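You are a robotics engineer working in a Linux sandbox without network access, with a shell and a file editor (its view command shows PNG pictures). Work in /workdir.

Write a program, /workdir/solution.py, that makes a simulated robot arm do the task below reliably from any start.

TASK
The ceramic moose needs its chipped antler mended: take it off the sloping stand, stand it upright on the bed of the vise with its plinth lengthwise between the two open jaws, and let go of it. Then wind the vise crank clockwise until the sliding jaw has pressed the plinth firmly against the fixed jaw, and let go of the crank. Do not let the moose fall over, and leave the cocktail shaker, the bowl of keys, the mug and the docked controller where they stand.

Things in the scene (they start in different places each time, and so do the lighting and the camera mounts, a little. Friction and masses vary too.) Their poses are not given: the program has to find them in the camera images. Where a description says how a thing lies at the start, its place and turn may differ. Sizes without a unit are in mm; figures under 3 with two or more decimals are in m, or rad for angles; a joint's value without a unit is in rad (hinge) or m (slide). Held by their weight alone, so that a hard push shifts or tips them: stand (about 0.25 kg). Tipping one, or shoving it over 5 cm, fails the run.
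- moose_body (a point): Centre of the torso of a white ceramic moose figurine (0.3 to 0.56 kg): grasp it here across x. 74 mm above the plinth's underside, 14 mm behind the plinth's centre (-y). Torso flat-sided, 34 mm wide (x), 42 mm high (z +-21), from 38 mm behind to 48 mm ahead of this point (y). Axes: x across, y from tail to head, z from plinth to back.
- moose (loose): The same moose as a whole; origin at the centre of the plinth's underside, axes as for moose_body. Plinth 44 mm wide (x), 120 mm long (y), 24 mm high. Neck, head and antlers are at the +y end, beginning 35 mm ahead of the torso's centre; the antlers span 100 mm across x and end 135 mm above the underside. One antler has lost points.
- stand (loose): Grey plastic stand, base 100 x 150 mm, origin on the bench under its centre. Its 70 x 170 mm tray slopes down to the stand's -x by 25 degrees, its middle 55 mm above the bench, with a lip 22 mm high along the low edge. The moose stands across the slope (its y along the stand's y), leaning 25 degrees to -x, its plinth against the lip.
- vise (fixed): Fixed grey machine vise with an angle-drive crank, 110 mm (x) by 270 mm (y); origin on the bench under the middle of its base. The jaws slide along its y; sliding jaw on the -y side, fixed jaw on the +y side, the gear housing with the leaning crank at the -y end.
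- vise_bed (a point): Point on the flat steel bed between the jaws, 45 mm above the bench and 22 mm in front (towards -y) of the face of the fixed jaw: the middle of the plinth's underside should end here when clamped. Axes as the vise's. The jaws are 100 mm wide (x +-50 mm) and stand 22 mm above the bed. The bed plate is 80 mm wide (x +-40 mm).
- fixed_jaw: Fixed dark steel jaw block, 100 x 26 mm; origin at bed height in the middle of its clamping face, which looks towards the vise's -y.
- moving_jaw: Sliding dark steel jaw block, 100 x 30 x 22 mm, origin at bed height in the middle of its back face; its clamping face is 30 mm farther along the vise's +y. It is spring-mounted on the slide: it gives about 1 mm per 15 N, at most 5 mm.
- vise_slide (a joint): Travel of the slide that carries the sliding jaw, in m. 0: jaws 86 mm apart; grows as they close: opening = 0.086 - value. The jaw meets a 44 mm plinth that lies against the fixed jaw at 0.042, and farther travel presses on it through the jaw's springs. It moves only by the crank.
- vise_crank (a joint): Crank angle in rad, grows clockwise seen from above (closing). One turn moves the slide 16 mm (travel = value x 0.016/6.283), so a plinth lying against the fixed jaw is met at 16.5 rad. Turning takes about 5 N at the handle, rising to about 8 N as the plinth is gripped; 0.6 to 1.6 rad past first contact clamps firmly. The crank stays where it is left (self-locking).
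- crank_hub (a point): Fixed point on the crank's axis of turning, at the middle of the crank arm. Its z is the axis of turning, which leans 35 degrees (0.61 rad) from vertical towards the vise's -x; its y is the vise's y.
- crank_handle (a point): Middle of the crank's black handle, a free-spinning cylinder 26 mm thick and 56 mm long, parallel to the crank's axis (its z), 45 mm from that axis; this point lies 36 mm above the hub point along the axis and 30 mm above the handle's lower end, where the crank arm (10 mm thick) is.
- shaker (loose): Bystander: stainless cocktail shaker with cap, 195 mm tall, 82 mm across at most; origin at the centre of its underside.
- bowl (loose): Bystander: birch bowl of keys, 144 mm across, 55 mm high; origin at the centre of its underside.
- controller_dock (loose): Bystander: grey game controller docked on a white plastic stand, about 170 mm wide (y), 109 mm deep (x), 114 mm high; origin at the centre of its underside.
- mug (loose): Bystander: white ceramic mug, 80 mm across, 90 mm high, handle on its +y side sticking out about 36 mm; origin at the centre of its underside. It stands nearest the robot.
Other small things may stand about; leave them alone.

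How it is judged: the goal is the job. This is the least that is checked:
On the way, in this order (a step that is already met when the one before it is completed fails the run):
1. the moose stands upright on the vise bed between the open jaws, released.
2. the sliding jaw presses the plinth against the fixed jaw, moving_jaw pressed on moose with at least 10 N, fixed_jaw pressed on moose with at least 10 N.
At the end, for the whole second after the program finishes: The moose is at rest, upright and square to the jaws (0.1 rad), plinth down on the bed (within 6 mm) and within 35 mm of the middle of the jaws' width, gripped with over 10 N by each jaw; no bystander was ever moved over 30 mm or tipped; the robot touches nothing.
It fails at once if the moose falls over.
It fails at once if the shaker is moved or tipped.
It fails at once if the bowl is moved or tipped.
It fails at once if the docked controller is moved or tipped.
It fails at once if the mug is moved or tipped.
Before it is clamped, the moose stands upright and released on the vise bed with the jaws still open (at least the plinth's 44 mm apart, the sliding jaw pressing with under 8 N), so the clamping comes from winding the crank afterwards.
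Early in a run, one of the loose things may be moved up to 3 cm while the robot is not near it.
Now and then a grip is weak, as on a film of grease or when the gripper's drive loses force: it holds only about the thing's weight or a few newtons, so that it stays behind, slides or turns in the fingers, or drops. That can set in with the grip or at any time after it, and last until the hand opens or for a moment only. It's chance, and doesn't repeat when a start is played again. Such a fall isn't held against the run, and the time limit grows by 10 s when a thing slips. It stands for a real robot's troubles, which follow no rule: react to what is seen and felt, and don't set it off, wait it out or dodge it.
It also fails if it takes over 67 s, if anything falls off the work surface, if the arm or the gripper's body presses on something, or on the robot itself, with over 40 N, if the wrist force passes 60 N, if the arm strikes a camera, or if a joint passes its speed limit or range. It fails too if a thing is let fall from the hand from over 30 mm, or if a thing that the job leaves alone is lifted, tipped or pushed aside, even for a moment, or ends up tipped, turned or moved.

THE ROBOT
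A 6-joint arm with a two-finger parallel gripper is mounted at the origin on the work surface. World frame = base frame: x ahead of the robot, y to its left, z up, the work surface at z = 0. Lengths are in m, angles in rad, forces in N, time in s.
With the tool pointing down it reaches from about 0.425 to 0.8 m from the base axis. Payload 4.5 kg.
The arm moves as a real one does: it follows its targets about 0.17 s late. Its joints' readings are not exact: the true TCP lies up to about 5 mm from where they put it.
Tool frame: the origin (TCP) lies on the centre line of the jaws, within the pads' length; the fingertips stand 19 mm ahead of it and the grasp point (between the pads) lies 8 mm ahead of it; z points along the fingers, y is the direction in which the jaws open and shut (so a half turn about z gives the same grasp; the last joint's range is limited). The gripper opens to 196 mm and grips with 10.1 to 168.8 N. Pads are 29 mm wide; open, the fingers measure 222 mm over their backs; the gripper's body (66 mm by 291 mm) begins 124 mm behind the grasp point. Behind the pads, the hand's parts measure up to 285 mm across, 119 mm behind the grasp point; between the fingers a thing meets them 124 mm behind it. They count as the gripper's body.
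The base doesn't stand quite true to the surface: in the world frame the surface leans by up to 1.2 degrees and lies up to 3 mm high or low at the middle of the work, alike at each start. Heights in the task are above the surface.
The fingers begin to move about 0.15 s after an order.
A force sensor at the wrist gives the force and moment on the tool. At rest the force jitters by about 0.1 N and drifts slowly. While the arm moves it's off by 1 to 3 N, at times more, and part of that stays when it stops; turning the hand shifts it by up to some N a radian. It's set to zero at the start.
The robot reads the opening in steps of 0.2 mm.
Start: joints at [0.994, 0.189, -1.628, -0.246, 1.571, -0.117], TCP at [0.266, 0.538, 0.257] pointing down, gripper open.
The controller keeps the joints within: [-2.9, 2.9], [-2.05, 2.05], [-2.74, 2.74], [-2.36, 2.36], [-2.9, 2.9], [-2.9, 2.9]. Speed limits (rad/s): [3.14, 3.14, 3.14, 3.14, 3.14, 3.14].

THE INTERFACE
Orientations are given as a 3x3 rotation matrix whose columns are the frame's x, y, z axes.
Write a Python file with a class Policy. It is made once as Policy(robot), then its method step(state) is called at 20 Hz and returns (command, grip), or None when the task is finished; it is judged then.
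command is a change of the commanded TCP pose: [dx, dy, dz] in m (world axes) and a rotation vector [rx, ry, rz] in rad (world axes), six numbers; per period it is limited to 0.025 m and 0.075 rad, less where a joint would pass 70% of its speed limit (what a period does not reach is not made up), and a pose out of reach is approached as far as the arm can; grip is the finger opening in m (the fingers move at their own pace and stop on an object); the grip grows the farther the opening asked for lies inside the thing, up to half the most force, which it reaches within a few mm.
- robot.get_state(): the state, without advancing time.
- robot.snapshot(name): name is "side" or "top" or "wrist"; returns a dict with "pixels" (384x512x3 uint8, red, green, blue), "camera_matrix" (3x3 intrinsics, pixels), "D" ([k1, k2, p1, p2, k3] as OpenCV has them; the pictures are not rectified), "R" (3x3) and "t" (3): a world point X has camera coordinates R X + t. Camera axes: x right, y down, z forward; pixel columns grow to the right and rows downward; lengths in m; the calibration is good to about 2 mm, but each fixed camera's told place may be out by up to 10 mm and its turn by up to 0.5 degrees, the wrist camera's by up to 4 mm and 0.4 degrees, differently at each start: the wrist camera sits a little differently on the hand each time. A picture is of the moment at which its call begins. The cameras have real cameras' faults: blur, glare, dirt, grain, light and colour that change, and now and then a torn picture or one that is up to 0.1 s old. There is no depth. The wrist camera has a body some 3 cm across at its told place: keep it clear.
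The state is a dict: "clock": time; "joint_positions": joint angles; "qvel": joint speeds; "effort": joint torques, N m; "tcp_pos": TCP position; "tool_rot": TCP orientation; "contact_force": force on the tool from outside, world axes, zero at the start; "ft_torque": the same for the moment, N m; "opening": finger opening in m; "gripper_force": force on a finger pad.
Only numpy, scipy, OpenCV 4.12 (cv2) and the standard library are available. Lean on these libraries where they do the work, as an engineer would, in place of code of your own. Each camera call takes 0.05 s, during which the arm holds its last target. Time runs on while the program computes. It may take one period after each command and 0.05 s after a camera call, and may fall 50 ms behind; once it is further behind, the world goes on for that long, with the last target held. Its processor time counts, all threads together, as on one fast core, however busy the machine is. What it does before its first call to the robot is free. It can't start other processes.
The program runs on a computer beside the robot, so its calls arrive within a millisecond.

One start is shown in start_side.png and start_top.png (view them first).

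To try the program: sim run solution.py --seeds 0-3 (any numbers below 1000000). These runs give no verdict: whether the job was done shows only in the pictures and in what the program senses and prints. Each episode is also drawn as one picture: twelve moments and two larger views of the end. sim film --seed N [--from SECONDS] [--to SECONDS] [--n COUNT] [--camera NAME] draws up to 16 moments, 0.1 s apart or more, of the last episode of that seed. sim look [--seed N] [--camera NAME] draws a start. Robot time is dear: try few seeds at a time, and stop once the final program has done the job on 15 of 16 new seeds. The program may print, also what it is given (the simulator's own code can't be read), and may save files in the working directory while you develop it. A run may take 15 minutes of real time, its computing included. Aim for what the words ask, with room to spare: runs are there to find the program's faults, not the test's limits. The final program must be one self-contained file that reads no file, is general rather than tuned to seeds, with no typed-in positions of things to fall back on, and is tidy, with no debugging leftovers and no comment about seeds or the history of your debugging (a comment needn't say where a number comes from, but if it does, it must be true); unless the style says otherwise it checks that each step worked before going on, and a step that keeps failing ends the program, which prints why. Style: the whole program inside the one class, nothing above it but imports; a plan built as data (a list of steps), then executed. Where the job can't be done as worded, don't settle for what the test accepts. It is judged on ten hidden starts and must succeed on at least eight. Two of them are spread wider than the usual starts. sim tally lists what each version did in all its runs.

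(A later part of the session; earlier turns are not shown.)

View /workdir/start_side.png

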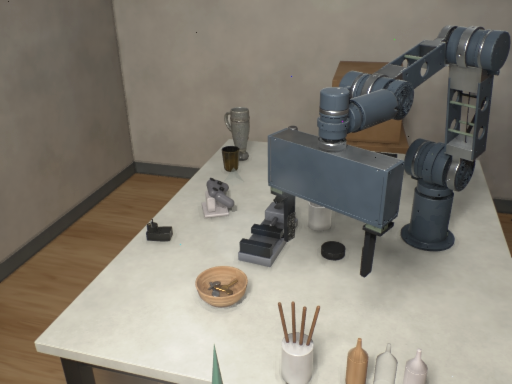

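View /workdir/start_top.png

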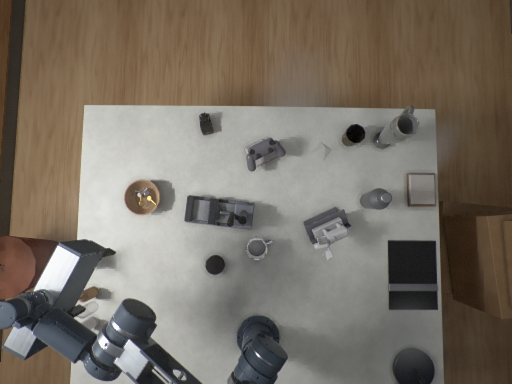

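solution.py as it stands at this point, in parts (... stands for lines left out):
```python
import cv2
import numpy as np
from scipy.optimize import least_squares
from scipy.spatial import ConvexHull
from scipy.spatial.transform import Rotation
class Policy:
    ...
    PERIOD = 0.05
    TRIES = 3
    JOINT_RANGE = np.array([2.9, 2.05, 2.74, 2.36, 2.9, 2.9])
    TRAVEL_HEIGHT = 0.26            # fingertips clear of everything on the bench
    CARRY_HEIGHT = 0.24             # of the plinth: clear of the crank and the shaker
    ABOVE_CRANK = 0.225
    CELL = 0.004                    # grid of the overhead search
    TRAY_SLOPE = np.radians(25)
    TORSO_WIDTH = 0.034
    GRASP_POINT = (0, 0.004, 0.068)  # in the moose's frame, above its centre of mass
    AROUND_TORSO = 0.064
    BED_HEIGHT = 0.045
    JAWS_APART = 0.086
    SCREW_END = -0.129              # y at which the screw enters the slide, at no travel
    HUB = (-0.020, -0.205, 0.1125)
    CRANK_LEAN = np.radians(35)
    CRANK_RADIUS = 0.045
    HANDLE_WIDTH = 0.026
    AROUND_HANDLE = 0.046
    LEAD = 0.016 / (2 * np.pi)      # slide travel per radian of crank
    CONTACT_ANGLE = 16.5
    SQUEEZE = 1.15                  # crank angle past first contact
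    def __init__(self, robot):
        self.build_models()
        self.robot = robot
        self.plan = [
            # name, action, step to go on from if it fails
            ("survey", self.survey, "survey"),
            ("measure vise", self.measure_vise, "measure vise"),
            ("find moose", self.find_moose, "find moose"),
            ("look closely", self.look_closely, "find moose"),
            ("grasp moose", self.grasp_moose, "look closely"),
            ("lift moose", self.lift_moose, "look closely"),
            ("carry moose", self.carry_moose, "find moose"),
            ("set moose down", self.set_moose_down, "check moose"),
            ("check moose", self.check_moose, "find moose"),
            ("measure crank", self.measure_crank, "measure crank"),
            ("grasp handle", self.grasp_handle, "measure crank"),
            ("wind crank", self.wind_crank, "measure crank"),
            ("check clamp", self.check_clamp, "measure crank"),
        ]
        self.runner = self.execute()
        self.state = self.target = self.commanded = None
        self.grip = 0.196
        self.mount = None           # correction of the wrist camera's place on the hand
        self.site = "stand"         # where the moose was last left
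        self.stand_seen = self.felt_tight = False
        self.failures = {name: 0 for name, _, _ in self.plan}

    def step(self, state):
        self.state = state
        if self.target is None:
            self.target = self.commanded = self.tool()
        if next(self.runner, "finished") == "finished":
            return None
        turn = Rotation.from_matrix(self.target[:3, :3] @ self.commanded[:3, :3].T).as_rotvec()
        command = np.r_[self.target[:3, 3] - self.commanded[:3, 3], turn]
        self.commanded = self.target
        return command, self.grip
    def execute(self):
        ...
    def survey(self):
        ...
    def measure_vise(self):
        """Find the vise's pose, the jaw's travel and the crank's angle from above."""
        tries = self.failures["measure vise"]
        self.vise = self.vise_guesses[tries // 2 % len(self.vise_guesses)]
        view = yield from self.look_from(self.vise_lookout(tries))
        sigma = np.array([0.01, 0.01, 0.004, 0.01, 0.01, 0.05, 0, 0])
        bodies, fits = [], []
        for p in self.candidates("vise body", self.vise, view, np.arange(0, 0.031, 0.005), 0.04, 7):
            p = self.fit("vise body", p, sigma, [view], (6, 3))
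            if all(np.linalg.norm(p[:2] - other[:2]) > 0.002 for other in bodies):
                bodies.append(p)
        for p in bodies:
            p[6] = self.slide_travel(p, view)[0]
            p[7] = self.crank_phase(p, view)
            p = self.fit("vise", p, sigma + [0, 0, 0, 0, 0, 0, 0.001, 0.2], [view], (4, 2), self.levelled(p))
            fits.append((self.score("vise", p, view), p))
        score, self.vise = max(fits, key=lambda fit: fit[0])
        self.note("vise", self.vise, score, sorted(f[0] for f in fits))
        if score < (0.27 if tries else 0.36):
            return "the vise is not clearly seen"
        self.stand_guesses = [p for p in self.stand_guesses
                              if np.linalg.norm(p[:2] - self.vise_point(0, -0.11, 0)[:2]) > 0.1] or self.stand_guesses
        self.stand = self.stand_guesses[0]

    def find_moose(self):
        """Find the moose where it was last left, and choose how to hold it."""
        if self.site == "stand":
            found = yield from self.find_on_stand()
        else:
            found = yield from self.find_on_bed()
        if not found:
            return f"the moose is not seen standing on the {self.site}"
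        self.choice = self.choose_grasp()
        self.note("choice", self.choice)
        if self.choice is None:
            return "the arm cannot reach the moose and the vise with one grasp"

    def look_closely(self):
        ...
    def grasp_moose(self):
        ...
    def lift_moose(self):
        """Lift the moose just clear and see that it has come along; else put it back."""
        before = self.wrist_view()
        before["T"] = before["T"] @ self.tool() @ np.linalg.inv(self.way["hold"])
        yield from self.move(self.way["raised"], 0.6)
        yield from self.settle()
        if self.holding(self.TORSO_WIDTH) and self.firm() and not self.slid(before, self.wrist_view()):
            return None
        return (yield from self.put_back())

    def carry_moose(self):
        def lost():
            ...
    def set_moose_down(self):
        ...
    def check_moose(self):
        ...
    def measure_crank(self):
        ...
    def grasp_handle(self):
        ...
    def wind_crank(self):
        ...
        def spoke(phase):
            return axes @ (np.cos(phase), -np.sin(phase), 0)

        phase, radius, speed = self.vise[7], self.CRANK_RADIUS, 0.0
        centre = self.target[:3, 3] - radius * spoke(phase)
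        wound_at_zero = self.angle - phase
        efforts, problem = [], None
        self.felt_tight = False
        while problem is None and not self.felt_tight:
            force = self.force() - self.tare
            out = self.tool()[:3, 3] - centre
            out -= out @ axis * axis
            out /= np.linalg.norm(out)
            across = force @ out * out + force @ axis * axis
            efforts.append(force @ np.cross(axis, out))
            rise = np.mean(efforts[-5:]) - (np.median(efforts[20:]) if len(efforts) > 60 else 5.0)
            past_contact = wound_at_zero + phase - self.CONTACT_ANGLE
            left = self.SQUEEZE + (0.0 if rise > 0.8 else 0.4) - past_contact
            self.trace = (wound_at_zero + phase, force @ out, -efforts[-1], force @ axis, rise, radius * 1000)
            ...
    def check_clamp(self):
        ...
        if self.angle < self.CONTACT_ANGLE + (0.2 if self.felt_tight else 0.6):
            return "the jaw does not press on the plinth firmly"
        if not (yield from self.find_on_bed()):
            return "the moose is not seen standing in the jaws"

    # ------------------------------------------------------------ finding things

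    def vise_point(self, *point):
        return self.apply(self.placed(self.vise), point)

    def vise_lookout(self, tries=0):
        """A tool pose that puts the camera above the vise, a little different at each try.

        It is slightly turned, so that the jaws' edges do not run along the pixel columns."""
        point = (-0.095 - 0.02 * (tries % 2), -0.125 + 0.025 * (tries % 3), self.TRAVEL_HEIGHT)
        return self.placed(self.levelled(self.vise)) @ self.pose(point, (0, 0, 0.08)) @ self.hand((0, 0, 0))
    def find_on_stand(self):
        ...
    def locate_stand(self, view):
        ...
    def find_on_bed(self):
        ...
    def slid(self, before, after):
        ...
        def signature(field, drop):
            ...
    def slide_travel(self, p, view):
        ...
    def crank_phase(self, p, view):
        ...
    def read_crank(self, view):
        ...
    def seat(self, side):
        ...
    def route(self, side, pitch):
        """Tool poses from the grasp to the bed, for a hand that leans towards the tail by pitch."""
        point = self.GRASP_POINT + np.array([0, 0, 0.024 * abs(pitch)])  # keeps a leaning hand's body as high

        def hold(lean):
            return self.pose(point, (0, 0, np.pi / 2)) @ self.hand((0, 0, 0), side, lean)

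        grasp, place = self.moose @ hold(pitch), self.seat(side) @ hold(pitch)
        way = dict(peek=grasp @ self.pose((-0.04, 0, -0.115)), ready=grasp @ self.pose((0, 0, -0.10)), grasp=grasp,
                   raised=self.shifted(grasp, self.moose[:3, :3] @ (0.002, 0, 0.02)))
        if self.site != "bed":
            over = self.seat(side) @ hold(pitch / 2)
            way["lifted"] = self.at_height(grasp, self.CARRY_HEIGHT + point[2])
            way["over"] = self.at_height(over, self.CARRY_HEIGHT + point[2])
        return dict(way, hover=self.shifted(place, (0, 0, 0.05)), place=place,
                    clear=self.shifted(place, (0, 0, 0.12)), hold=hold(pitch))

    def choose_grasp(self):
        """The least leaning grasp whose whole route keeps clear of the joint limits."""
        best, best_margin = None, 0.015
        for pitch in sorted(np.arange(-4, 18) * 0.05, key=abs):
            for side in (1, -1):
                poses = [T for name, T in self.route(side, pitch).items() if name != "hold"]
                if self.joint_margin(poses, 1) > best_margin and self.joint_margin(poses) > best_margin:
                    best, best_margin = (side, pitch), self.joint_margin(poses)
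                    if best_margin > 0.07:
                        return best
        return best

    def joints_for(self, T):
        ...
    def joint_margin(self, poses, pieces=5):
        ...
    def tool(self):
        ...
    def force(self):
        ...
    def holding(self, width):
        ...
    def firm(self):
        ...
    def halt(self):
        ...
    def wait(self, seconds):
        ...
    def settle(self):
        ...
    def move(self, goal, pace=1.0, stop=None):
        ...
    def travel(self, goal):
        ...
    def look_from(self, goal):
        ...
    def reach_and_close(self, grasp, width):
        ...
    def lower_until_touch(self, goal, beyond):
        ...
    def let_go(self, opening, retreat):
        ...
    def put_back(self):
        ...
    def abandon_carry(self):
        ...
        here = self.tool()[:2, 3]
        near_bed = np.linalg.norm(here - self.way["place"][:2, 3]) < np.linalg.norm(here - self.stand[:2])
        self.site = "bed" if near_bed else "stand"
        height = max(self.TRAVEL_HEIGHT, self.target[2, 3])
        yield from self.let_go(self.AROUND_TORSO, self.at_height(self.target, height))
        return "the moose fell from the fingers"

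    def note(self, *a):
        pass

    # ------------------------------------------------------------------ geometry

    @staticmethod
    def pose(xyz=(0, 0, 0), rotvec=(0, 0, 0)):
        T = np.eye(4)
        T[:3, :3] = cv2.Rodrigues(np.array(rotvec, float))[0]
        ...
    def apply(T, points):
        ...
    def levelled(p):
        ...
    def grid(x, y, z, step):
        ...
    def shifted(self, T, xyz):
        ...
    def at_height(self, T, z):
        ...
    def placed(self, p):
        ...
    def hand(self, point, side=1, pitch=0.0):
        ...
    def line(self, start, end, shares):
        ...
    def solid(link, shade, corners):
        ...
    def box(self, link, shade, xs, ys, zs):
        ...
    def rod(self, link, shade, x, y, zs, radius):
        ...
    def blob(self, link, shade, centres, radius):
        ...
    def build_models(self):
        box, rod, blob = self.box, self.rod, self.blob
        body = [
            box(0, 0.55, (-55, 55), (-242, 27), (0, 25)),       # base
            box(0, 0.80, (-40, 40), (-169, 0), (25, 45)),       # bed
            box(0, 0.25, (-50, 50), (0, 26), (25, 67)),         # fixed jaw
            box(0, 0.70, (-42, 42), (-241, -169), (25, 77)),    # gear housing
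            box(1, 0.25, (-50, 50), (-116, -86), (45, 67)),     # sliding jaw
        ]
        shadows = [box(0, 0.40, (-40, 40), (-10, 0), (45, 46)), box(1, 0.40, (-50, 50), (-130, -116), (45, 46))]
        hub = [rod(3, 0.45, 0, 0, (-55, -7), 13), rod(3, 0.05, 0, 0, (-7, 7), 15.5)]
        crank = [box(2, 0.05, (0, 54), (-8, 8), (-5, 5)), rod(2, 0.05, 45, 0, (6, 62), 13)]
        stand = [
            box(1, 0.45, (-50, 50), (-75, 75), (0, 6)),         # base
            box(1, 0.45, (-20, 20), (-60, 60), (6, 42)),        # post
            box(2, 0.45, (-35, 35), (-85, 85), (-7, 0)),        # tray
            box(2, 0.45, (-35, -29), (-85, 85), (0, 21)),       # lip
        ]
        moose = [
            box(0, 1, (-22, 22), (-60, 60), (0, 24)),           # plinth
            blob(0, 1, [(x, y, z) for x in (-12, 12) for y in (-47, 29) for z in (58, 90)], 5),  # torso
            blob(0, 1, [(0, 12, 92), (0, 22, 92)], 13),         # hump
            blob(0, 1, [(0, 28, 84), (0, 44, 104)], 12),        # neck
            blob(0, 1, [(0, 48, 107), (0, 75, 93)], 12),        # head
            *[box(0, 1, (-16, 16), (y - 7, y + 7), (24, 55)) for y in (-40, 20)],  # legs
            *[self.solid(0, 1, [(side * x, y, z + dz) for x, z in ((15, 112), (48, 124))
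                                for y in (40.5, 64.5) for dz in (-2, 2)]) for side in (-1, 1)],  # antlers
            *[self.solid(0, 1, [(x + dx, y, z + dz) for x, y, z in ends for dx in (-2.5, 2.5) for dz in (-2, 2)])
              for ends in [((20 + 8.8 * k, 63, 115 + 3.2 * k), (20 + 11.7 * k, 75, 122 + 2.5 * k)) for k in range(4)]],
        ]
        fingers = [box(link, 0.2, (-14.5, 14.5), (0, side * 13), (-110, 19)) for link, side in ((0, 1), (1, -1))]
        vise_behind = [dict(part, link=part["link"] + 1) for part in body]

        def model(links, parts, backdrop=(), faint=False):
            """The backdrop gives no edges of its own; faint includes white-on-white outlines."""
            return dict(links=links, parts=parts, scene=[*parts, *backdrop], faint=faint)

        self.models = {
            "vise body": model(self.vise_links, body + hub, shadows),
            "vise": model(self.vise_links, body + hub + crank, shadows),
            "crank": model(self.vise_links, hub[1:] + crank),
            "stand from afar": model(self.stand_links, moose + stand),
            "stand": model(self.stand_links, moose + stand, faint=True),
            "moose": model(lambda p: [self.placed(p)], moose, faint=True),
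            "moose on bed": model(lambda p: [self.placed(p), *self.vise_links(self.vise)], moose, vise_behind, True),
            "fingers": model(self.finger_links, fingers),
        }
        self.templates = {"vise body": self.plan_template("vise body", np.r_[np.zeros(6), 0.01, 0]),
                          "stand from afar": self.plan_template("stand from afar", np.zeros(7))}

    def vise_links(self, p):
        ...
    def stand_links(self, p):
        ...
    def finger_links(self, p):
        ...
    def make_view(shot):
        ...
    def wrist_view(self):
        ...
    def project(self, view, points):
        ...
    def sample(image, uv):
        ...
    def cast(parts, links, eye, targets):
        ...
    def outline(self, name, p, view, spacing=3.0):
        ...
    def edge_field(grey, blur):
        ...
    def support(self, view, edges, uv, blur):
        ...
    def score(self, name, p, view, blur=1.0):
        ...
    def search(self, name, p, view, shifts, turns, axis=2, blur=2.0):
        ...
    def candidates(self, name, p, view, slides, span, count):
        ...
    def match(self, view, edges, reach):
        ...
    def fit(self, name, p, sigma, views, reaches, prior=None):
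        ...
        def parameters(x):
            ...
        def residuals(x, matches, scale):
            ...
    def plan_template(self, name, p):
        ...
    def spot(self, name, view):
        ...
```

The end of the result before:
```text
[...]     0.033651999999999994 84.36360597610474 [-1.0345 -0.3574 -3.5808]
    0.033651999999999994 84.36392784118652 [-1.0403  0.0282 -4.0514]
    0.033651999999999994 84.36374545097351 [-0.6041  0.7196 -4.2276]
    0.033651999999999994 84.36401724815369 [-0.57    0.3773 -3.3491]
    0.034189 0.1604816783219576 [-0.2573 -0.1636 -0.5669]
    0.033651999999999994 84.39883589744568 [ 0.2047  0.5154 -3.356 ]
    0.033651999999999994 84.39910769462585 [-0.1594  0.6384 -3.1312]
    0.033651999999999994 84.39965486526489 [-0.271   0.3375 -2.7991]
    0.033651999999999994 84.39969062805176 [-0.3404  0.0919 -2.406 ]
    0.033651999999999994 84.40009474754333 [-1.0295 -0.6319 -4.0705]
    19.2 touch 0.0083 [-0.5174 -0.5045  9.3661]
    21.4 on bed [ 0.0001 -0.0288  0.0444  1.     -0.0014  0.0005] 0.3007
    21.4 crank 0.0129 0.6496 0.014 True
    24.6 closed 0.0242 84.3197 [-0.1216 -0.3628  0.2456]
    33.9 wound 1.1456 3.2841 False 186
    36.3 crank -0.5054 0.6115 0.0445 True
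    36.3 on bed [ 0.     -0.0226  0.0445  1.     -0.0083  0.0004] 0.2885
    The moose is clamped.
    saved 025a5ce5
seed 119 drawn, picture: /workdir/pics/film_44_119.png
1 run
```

```bash
cd /workdir; t(){ (cat solution.py dev/log.py dev/inj.py; echo "MODE='$1';K=$3") > dev/run.py; sim run dev/run.py --seeds $2 | grep -vE "choice| stand \["; }
t "slide" 112 2
cp solution.py dev/solution_with_notes.py
python3 - <<'E'
exec(open('dev/ed.py').read())
import re
rep("    def note(self, *a):\n        pass\n\n","")
s=''.join(l for l in s.splitlines(True) if 'self.note(' not in l and 'self.trace' not in l)
rep('''        self.state = self.target = self.commanded = None
        self.grip = 0.196
        self.mount = None           # correction of the wrist camera's place on the hand
        self.site = "stand"         # where the moose was last left
        self.stand_seen = self.felt_tight = False
        self.failures = {name: 0 for name, _, _ in self.plan}
''','''        self.failures = {name: 0 for name, _, _ in self.plan}
        self.state = self.target = self.commanded = self.tare = None
        self.grip = 0.196
        self.mount = None                       # correction of the wrist camera's place on the hand
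        self.vise_guesses = self.stand_guesses = None
        self.vise = self.stand = None           # model parameters
        self.moose = None                       # pose
        self.site = "stand"                     # where the moose was last left
        self.choice = self.way = None           # the grasp and its route
        self.angle = None                       # how far the crank has been wound
        self.stand_seen = self.felt_tight = False
''')
rep('''                    clear=self.shifted(place, (0, 0, 0.12)), hold=hold(pitch))''','''                    clear=self.shifted(place, (0, 0, 0.12)))''')
rep('''                poses = [T for name, T in self.route(side, pitch).items() if name != "hold"]
''','''                poses = list(self.route(side, pitch).values())
''')
rep('''before["T"] @ self.tool() @ np.linalg.inv(self.way["hold"])''','''before["T"] @ self.tool() @ np.linalg.inv(self.way["grasp"]) @ self.moose''')
rep('''        return dict(way, hover=self.shifted(place, (0, 0, 0.05)), place=place,
                    clear=self.shifted(place, (0, 0, 0.12)))''','''        return dict(way, hover=self.shifted(place, (0, 0, 0.05)), place=place, clear=self.shifted(place, (0, 0, 0.12)))''')
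rep('''        self.stand_guesses = [p for p in self.stand_guesses
                              if np.linalg.norm(p[:2] - self.vise_point(0, -0.11, 0)[:2]) > 0.1] or self.stand_guesses
''','''        middle = self.apply(self.placed(self.vise), (0, -0.11, 0))
        self.stand_guesses.sort(key=lambda p: np.linalg.norm(p[:2] - middle[:2]) < 0.1)  # those on the vise go last
''')
rep('''    def vise_point(self, *point):
        return self.apply(self.placed(self.vise), point)

''','')
rep('''75, 122 + 2.5 * k)) for k in range(4)]],
''','''75, 122 + 2.5 * k))
                           for k in range(4)]],                 # points of the whole antler
''')
rep("# keeps a leaning hand's body as high","# keeps a leaning hand's body high")
save()
E
sed -n 1,420p solution.py; awk 'length>120' solution.py
```

```text
seed 112: ran (21.67 s, 1.42 s of it while the program computed)
  peaks (forces smoothed over 0.04 s; joint_speed as a share of its limit): {'wrist_N': 5.97, 'joint_speed': 0.47}
  printed:
    2.4 vise [ 0.4911  0.4025 -0.0023  0.0049  0.0041 -0.3302  0.0178 -1.9803] 0.5275
    10.6 closed 0.0337 84.2909 [-0.669  -0.0402 -1.5871]
    11.7 alike [0.8662 0.7472 0.5825 0.4421 0.3557 0.3439 0.3465 0.3089]
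    0.033651999999999994 84.2759621143341 [-0.2391  0.9683 -4.667 ]
    0.033651999999999994 84.27667021751404 [-0.1958  0.4214 -5.078 ]
    0.033651999999999994 84.27653789520264 [ 0.545   0.3922 -4.4062]
    0.033651999999999994 84.27672028541565 [ 0.0289  0.6306 -4.0919]
    0.034189 0.0 [-0.2008  0.1183 -1.124 ]
    0.034367999999999996 0.0009487740317126736 [ 0.0512  0.6482 -0.0434]
    0.030250999999999997 0.0 [-0.3988  0.9913  0.4271]
    0.027386999999999998 0.0 [-0.0289  1.2935  0.6793]
    0.026491999999999998 0.0 [0.0304 0.7886 0.352 ]
    0.026133999999999998 0.0 [-0.1418  0.5768 -0.1914]
    'carry moose': the moose fell from the fingers; going on from 'find moose'.
    17.5 on bed [-0.0053 -0.0467  0.045  -1.      0.0012  0.    ] 0.1161
    'find moose': the moose is not seen standing on the bed; going on from 'find moose'.
    18.3 on bed [-0.0094 -0.0512  0.0451 -1.      0.004   0.0001] 0.1778
    18.3 on bed [-0.0121 -0.0515  0.0453  0.9998  0.0176  0.0003] 0.1455
    'look closely': the moose is not seen from close by; going on from 'find moose'.
    18.3 on bed [-0.0122 -0.0515  0.0453  0.9999  0.0153  0.0002] 0.1469
    'find moose': the moose is not seen standing on the bed; going on from 'find moose'.
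    19.3 on bed [-0.0358 -0.0366  0.045   0.9978 -0.0663  0.0001] 0.1095
    'find moose': the moose is not seen standing on the bed; going on from 'find moose'.
    20.3 on bed [-0.0027 -0.0431  0.0448  0.9633  0.2684  0.0003] 0.1533
    Giving up at 'find moose': the moose is not seen standing on the bed.
    saved 0081e6e4
seed 112 drawn, picture: /workdir/pics/film_45_112.png
1 run
import cv2
import numpy as np
from scipy.optimize import least_squares
from scipy.spatial import ConvexHull
from scipy.spatial.transform import Rotation


class Policy:
    """Takes the moose off its stand, stands it in the vise and winds the vise shut.

    Things are found by fitting models made of convex parts to the edges in the pictures.
    A model's parameters begin with its pose (x, y, z, lean about x, lean about y, yaw).
    The vise's own frame has its origin on the bench under the fixed jaw's face.

    Each step of the plan is a generator that yields once per control period. It returns
    nothing if it worked, else the reason; the plan then says which step to go on from.
    """

    PERIOD = 0.05
    TRIES = 3
    JOINT_RANGE = np.array([2.9, 2.05, 2.74, 2.36, 2.9, 2.9])
    TRAVEL_HEIGHT = 0.26            # fingertips clear of everything on the bench
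    CARRY_HEIGHT = 0.24             # of the plinth: clear of the crank and the shaker
    ABOVE_CRANK = 0.225
    CELL = 0.004                    # grid of the overhead search

    TRAY_SLOPE = np.radians(25)
    TORSO_WIDTH = 0.034
    GRASP_POINT = (0, 0.004, 0.068)  # in the moose's frame, above its centre of mass
    AROUND_TORSO = 0.064

    BED_HEIGHT = 0.045
    JAWS_APART = 0.086
    SCREW_END = -0.129              # y at which the screw enters the slide, at no travel
    HUB = (-0.020, -0.205, 0.1125)
    CRANK_LEAN = np.radians(35)
    CRANK_RADIUS = 0.045
    HANDLE_WIDTH = 0.026
    AROUND_HANDLE = 0.046
    LEAD = 0.016 / (2 * np.pi)      # slide travel per radian of crank
    CONTACT_ANGLE = 16.5
    SQUEEZE = 1.15                  # crank angle past first contact

    def __init__(self, robot):
        self.build_models()
        self.robot = robot
        self.plan = [
            # name, action, step to go on from if it fails
            ("survey", self.survey, "survey"),
            ("measure vise", self.measure_vise, "measure vise"),
            ("find moose", self.find_moose, "find moose"),
            ("look closely", self.look_closely, "find moose"),
            ("grasp moose", self.grasp_moose, "look closely"),
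            ("lift moose", self.lift_moose, "look closely"),
            ("carry moose", self.carry_moose, "find moose"),
            ("set moose down", self.set_moose_down, "check moose"),
            ("check moose", self.check_moose, "find moose"),
            ("measure crank", self.measure_crank, "measure crank"),
            ("grasp handle", self.grasp_handle, "measure crank"),
            ("wind crank", self.wind_crank, "measure crank"),
            ("check clamp", self.check_clamp, "measure crank"),
        ]
        self.runner = self.execute()
        self.failures = {name: 0 for name, _, _ in self.plan}
        self.state = self.target = self.commanded = self.tare = None
        self.grip = 0.196
        self.mount = None                       # correction of the wrist camera's place on the hand
        self.vise_guesses = self.stand_guesses = None
        self.vise = self.stand = None           # model parameters
        self.moose = None                       # pose
        self.site = "stand"                     # where the moose was last left
        self.choice = self.way = None           # the grasp and its route
        self.angle = None                       # how far the crank has been wound
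        self.stand_seen = self.felt_tight = False

    def step(self, state):
        self.state = state
        if self.target is None:
            self.target = self.commanded = self.tool()
        if next(self.runner, "finished") == "finished":
            return None
        turn = Rotation.from_matrix(self.target[:3, :3] @ self.commanded[:3, :3].T).as_rotvec()
        command = np.r_[self.target[:3, 3] - self.commanded[:3, 3], turn]
        self.commanded = self.target
        return command, self.grip

    def execute(self):
        names = [name for name, _, _ in self.plan]
        index = 0
        while index < len(self.plan):
            name, action, fallback = self.plan[index]
            problem = yield from action()
            if problem is None:
                index += 1
                continue
            self.failures[name] += 1
            if self.failures[name] > self.TRIES:
                print(f"Giving up at '{name}': {problem}.")
                return
            print(f"'{name}': {problem}; going on from '{fallback}'.")
            index = names.index(fallback)
        print("The moose is clamped.")

    # ------------------------------------------------------------------ the steps

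    def survey(self):
        """Find the vise and the stand roughly in the overhead picture."""
        view = self.make_view(self.robot.snapshot("top"))
        self.vise_guesses = self.spot("vise body", view)
        self.stand_guesses = self.spot("stand from afar", view)
        yield
        if not self.vise_guesses or not self.stand_guesses:
            return "the overhead picture shows no vise or no stand"

    def measure_vise(self):
        """Find the vise's pose, the jaw's travel and the crank's angle from above."""
        tries = self.failures["measure vise"]
        self.vise = self.vise_guesses[tries // 2 % len(self.vise_guesses)]
        view = yield from self.look_from(self.vise_lookout(tries))
        sigma = np.array([0.01, 0.01, 0.004, 0.01, 0.01, 0.05, 0, 0])
        bodies, fits = [], []
        for p in self.candidates("vise body", self.vise, view, np.arange(0, 0.031, 0.005), 0.04, 7):
            p = self.fit("vise body", p, sigma, [view], (6, 3))
            if all(np.linalg.norm(p[:2] - other[:2]) > 0.002 for other in bodies):
                bodies.append(p)
        for p in bodies:
            p[6] = self.slide_travel(p, view)[0]
            p[7] = self.crank_phase(p, view)
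            p = self.fit("vise", p, sigma + [0, 0, 0, 0, 0, 0, 0.001, 0.2], [view], (4, 2), self.levelled(p))
            fits.append((self.score("vise", p, view), p))
        score, self.vise = max(fits, key=lambda fit: fit[0])
        if score < (0.27 if tries else 0.36):
            return "the vise is not clearly seen"
        middle = self.apply(self.placed(self.vise), (0, -0.11, 0))
        self.stand_guesses.sort(key=lambda p: np.linalg.norm(p[:2] - middle[:2]) < 0.1)  # those on the vise go last
        self.stand = self.stand_guesses[0]

    def find_moose(self):
        """Find the moose where it was last left, and choose how to hold it."""
        if self.site == "stand":
            found = yield from self.find_on_stand()
        else:
            found = yield from self.find_on_bed()
        if not found:
            return f"the moose is not seen standing on the {self.site}"
        self.choice = self.choose_grasp()
        if self.choice is None:
            return "the arm cannot reach the moose and the vise with one grasp"

    def look_closely(self):
        """Measure the moose again with the arm nearly as it will be for the grasp."""
        if self.site == "stand":
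            self.grip = 0.11
            found = self.locate_stand((yield from self.look_from(self.route(*self.choice)["peek"])))
        else:
            found = yield from self.find_on_bed()
        if not found:
            return "the moose is not seen from close by"

    def grasp_moose(self):
        self.way = self.route(*self.choice)
        self.grip = self.AROUND_TORSO
        yield from self.travel(self.way["ready"])
        problem = yield from self.reach_and_close(self.way["grasp"], self.TORSO_WIDTH)
        if problem:
            yield from self.let_go(self.AROUND_TORSO, self.way["ready"])
        return problem

    def lift_moose(self):
        """Lift the moose just clear and see that it has come along; else put it back."""
        before = self.wrist_view()
        before["T"] = before["T"] @ self.tool() @ np.linalg.inv(self.way["grasp"]) @ self.moose
        yield from self.move(self.way["raised"], 0.6)
        yield from self.settle()
        if self.holding(self.TORSO_WIDTH) and self.firm() and not self.slid(before, self.wrist_view()):
            return None
        return (yield from self.put_back())

    def carry_moose(self):
        def lost():
            return not self.holding(self.TORSO_WIDTH)

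        if "lifted" in self.way:
            if (yield from self.move(self.way["lifted"], 0.75, lambda: lost() or not self.firm())) and not lost():
                return (yield from self.put_back())
        for name in ("over", "hover"):
            if name in self.way and (lost() or (yield from self.move(self.way[name], 0.75, lost))):
                return (yield from self.abandon_carry())

    def set_moose_down(self):
        """Feel for the bed from high enough to allow for a moose that has slid down, and let go."""
        self.site = "bed"
        yield from self.settle()
        touched = yield from self.lower_until_touch(self.way["place"], 0.012)
        yield from self.let_go(self.AROUND_TORSO, self.shifted(self.target, (0, 0, 0.12)))
        if not touched:
            return "the bed was not felt under the moose"

    def check_moose(self):
        if not (yield from self.find_on_bed()):
            return "the moose is not seen standing on the bed"
        on_vise = np.linalg.inv(self.placed(self.vise)) @ self.moose
        if abs(on_vise[0, 3]) > 0.02 or abs(on_vise[1, 1]) > 0.2:
            return "the moose stands off centre or askew"

    def measure_crank(self):
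        view = yield from self.look_from(self.vise_lookout(self.failures["measure crank"]))
        if not self.read_crank(view):
            return "the crank is not clearly seen"

    def grasp_handle(self):
        """Hold the handle with the hand upright: the pads face along the vise, parallel to the handle."""
        handle = self.apply(self.vise_links(self.vise)[2], (self.CRANK_RADIUS, 0, 0.044))
        grasp = self.pose(handle, (0, 0, self.vise[5])) @ self.hand((0, 0, 0))
        above = self.at_height(grasp, self.ABOVE_CRANK)
        self.grip = self.AROUND_HANDLE
        yield from self.move(above)
        problem = yield from self.reach_and_close(grasp, self.HANDLE_WIDTH)
        if problem:
            yield from self.let_go(self.AROUND_HANDLE, above)
        return problem

    def wind_crank(self):
        """Carry the handle round its circle, yielding to forces across it, until the plinth is gripped."""
        axes = self.vise_links(self.vise)[3][:3, :3]
        axis = axes[:, 2]

        def spoke(phase):
            return axes @ (np.cos(phase), -np.sin(phase), 0)

        phase, radius, speed = self.vise[7], self.CRANK_RADIUS, 0.0
        centre = self.target[:3, 3] - radius * spoke(phase)
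        wound_at_zero = self.angle - phase
        efforts, problem = [], None
        self.felt_tight = False
        while problem is None and not self.felt_tight:
            force = self.force() - self.tare
            out = self.tool()[:3, 3] - centre
            out -= out @ axis * axis
            out /= np.linalg.norm(out)
            across = force @ out * out + force @ axis * axis
            efforts.append(force @ np.cross(axis, out))
            rise = np.mean(efforts[-5:]) - (np.median(efforts[20:]) if len(efforts) > 60 else 5.0)
            past_contact = wound_at_zero + phase - self.CONTACT_ANGLE
            left = self.SQUEEZE + (0.0 if rise > 0.8 else 0.4) - past_contact
            idle = len(efforts) > 20 and np.mean(efforts[-8:]) < 1.5
            if idle or not (self.holding(self.HANDLE_WIDTH) and self.firm()):
                problem = "the handle slipped"
            elif np.linalg.norm(across) > 26:
                problem = "the hand is off the handle's circle"
            elif past_contact > -1.0 and rise > 3.5:
                self.felt_tight = True
            elif rise > 8:
                problem = "the crank is hard to turn"
            elif left < 0.01:
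                break
            else:
                speed = min(speed + 0.1, max(0.7, min(1.6, -past_contact + 0.7)), np.sqrt(3 * left))
                phase += speed * self.PERIOD
                centre = centre + 1.4e-5 * across
                radius += 2e-6 * force @ out
                self.target = self.shifted(self.target, centre + radius * spoke(phase) - self.target[:3, 3])
                yield
        if problem or self.felt_tight:
            self.halt()
        else:
            yield from self.wait(0.4)
        yield from self.let_go(self.AROUND_HANDLE, self.at_height(self.target, self.ABOVE_CRANK))
        return problem

    def check_clamp(self):
        view = yield from self.look_from(self.vise_lookout(self.failures["check clamp"]))
        if not self.read_crank(view):
            return "the crank is not clearly seen"
        if self.angle < self.CONTACT_ANGLE + (0.2 if self.felt_tight else 0.6):
            return "the jaw does not press on the plinth firmly"
        if not (yield from self.find_on_bed()):
            return "the moose is not seen standing in the jaws"

    # ------------------------------------------------------------ finding things

    def vise_lookout(self, tries=0):
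        """A tool pose that puts the camera above the vise, a little different at each try.

        It is slightly turned, so that the jaws' edges do not run along the pixel columns."""
        point = (-0.095 - 0.02 * (tries % 2), -0.125 + 0.025 * (tries % 3), self.TRAVEL_HEIGHT)
        return self.placed(self.levelled(self.vise)) @ self.pose(point, (0, 0, 0.08)) @ self.hand((0, 0, 0))

    def find_on_stand(self):
        tries = self.failures["find moose"]
        if tries >= 2 and not self.stand_seen:
            self.stand = self.stand_guesses[(tries - 1) % len(self.stand_guesses)]
        self.moose = self.stand_links(self.stand)[0]
        side = (self.choose_grasp() or (1,))[0]
        along = self.placed(self.levelled(self.stand)) @ self.pose(rotvec=(0, 0, np.pi / 2))
        point = (-0.07 * side, 0.02 * (tries % 2), self.TRAVEL_HEIGHT)
        return self.locate_stand((yield from self.look_from(along @ self.hand(point, side))))

    def locate_stand(self, view):
        sigma = [0.01, 0.01, 0.004, 0.01, 0.01, 0.05, 0.005]
        guesses = self.candidates("stand", self.stand, view, np.arange(-0.03, 0.031, 0.006), 0.052, 3)
        fits = [self.fit("stand", p, sigma, [view], (5, 3, 2), self.levelled(p)) for p in guesses]
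        score, best = max(((self.score("stand", p, view), p) for p in fits), key=lambda fit: fit[0])
        if score < 0.2:
            return False
        self.stand, self.stand_seen = best, True
        self.moose = self.stand_links(best)[0]
        return True

    def find_on_bed(self):
        view = yield from self.look_from(self.vise_lookout(self.failures["find moose"]))
        seat = self.seat(self.choice[0])
        p = np.r_[seat[:3, 3], self.vise[3:5], self.vise[5] - self.choice[0] * np.pi / 2]
        shifts = self.grid(0.05, 0.018, 0, 0.003) @ self.placed(self.vise)[:3, :3].T
        p, _ = self.search("moose on bed", p, view, shifts, np.arange(-0.3, 0.31, 0.06))
        p = self.fit("moose on bed", p, [0.005, 0.005, 0.002, 0.005, 0.005, 0.05], [view], (4, 2))
        score = self.score("moose on bed", p, view)
        self.moose = self.placed(p)
        where_expected = np.linalg.norm(p[:2] - seat[:2, 3]) < 0.008 and self.moose[:3, 1] @ seat[:3, 1] > 0.995
        return score > (0.1 if where_expected else 0.16)

    def slid(self, before, after):
        """Whether the moose has moved in the hand between two wrist views, the first in its own frame."""
        edges = self.outline("moose", np.zeros(6), before, 2.0)
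        band = np.arange(-3, 4)[:, None] * edges["normal"][:, None]

        def signature(field, drop):
            values = self.sample(field, self.project(before, edges["points"] - (0, 0, drop))[:, None] + band)
            return values.ravel() / np.linalg.norm(values)

        first, second = (self.edge_field(view["grey"], 1.0) for view in (before, after))
        alike = [signature(first, 0) @ signature(second, drop) for drop in np.arange(0, 0.022, 0.003)]
        return alike[0] < max(0.4, *alike[2:])

    def slide_travel(self, p, view):
        """The slide's travel, from where the bright screw ends in its dark block; and whether that is clear."""
        travels = np.arange(-0.008, 0.058, 0.0005)
        points = np.array([[(x, y, 0.064) for y in travels + self.SCREW_END] for x in np.linspace(-0.007, 0.007, 9)])
        shades = self.sample(view["grey"], self.project(view, self.apply(self.placed(p), points)))
        kernel = np.r_[np.full(8, 1 / 8), 0, np.full(16, -1 / 16)]
        kernel[5:12] -= 0.2 * np.sign(np.arange(-3, 4))
        contrast = np.correlate(np.log(shades.mean(0) + 20), kernel)
        best = contrast.argmax()
        rival = contrast[abs(np.arange(len(contrast)) - best) > 10].max()
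        return travels[best + 8], contrast[best] > 1.3 * rival

    def crank_phase(self, p, view):
        """The crank's phase, within half a turn of the one in p."""
        phases = p[7] + np.linspace(-np.pi, np.pi, 90, endpoint=False)
        return max(phases, key=lambda phase: self.score("crank", np.r_[p[:7], phase], view, 1.5))

    def read_crank(self, view):
        """Measure the crank's phase and the angle it has been wound through. False if either is unclear."""
        p = np.r_[self.vise[:7], self.crank_phase(self.vise, view)]
        p = self.fit("crank", p, [0.001, 0.001, 0.001, 0, 0, 0, 0, 0.2], [view], (3, 2))
        travel, clear = self.slide_travel(self.vise, view)
        if self.score("crank", p, view) < 0.25 or not clear:
            return False
        self.angle = travel / self.LEAD
        self.vise[6:] = min(self.angle, self.CONTACT_ANGLE) * self.LEAD, p[7]
        return True

    # ------------------------------------------------------------ grasp planning

    def seat(self, side):
        """The moose's pose on the bed, a little short of the fixed jaw, its head to the vise's +-x."""
        gap = self.JAWS_APART - self.vise[6]
        return self.placed(self.vise) @ self.pose((0, -min(0.032, gap / 2), self.BED_HEIGHT), (0, 0, -side * np.pi / 2))

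    def route(self, side, pitch):
        """Tool poses from the grasp to the bed, for a hand that leans towards the tail by pitch."""
        point = self.GRASP_POINT + np.array([0, 0, 0.024 * abs(pitch)])  # keeps a leaning hand's body high

        def hold(lean):
            return self.pose(point, (0, 0, np.pi / 2)) @ self.hand((0, 0, 0), side, lean)

        grasp, place = self.moose @ hold(pitch), self.seat(side) @ hold(pitch)
        way = dict(peek=grasp @ self.pose((-0.04, 0, -0.115)), ready=grasp @ self.pose((0, 0, -0.10)), grasp=grasp,
                   raised=self.shifted(grasp, self.moose[:3, :3] @ (0.002, 0, 0.02)))
        if self.site != "bed":
            over = self.seat(side) @ hold(pitch / 2)
            way["lifted"] = self.at_height(grasp, self.CARRY_HEIGHT + point[2])
            way["over"] = self.at_height(over, self.CARRY_HEIGHT + point[2])
        return dict(way, hover=self.shifted(place, (0, 0, 0.05)), place=place, clear=self.shifted(place, (0, 0, 0.12)))

    def choose_grasp(self):
        """The least leaning grasp whose whole route keeps clear of the joint limits."""
        best, best_margin = None, 0.015
        for pitch in sorted(np.arange(-4, 18) * 0.05, key=abs):
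            for side in (1, -1):
                poses = list(self.route(side, pitch).values())
                if self.joint_margin(poses, 1) > best_margin and self.joint_margin(poses) > best_margin:
                    best, best_margin = (side, pitch), self.joint_margin(poses)
                    if best_margin > 0.07:
                        return best
        return best

    def joints_for(self, T):
        """The arm's joints for a tool pose (elbow up, as at the start), or None if out of reach."""
        shoulder, upper, fore, offset, link, hand = 0.2644, 0.3739, 0.3106, 0.0701, 0.2245, 0.2986
        wrist = T[:3, 3] - hand * T[:3, 2]
        radius = np.hypot(*wrist[:2])
        if radius <= offset:
            return None
        q1 = np.arctan2(wrist[1], wrist[0]) - np.arcsin(offset / radius)
        R = self.pose(rotvec=(0, 0, -q1))[:3, :3] @ T[:3, :3]
        pitch = np.arctan2(-R[2, 2], R[0, 2])
        out = np.array([np.sin(pitch), 0, np.cos(pitch)])
        x, z = np.sqrt(radius ** 2 - offset ** 2) - link * out[0], wrist[2] - shoulder - link * out[2]
        cosine = (x * x + z * z - upper ** 2 - fore ** 2) / (2 * upper * fore)
        if abs(cosine) > 1:
            return None
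        bend = np.arccos(cosine)
        q2 = np.arctan2(x, z) - np.arctan2(fore * np.sin(bend), upper + fore * cosine)
        return np.array([q1, q2, -bend, pitch - q2 - bend, np.arccos(-R[1, 2]),
                         np.arctan2(-out @ R[:, 1], out @ R[:, 0])])

    def joint_margin(self, poses, pieces=5):
        """The least distance from a joint limit, or from a straight elbow, on lines through the poses."""
        shares = np.arange(1, pieces + 1) / pieces
```

View /workdir/pics/film_45_112.png

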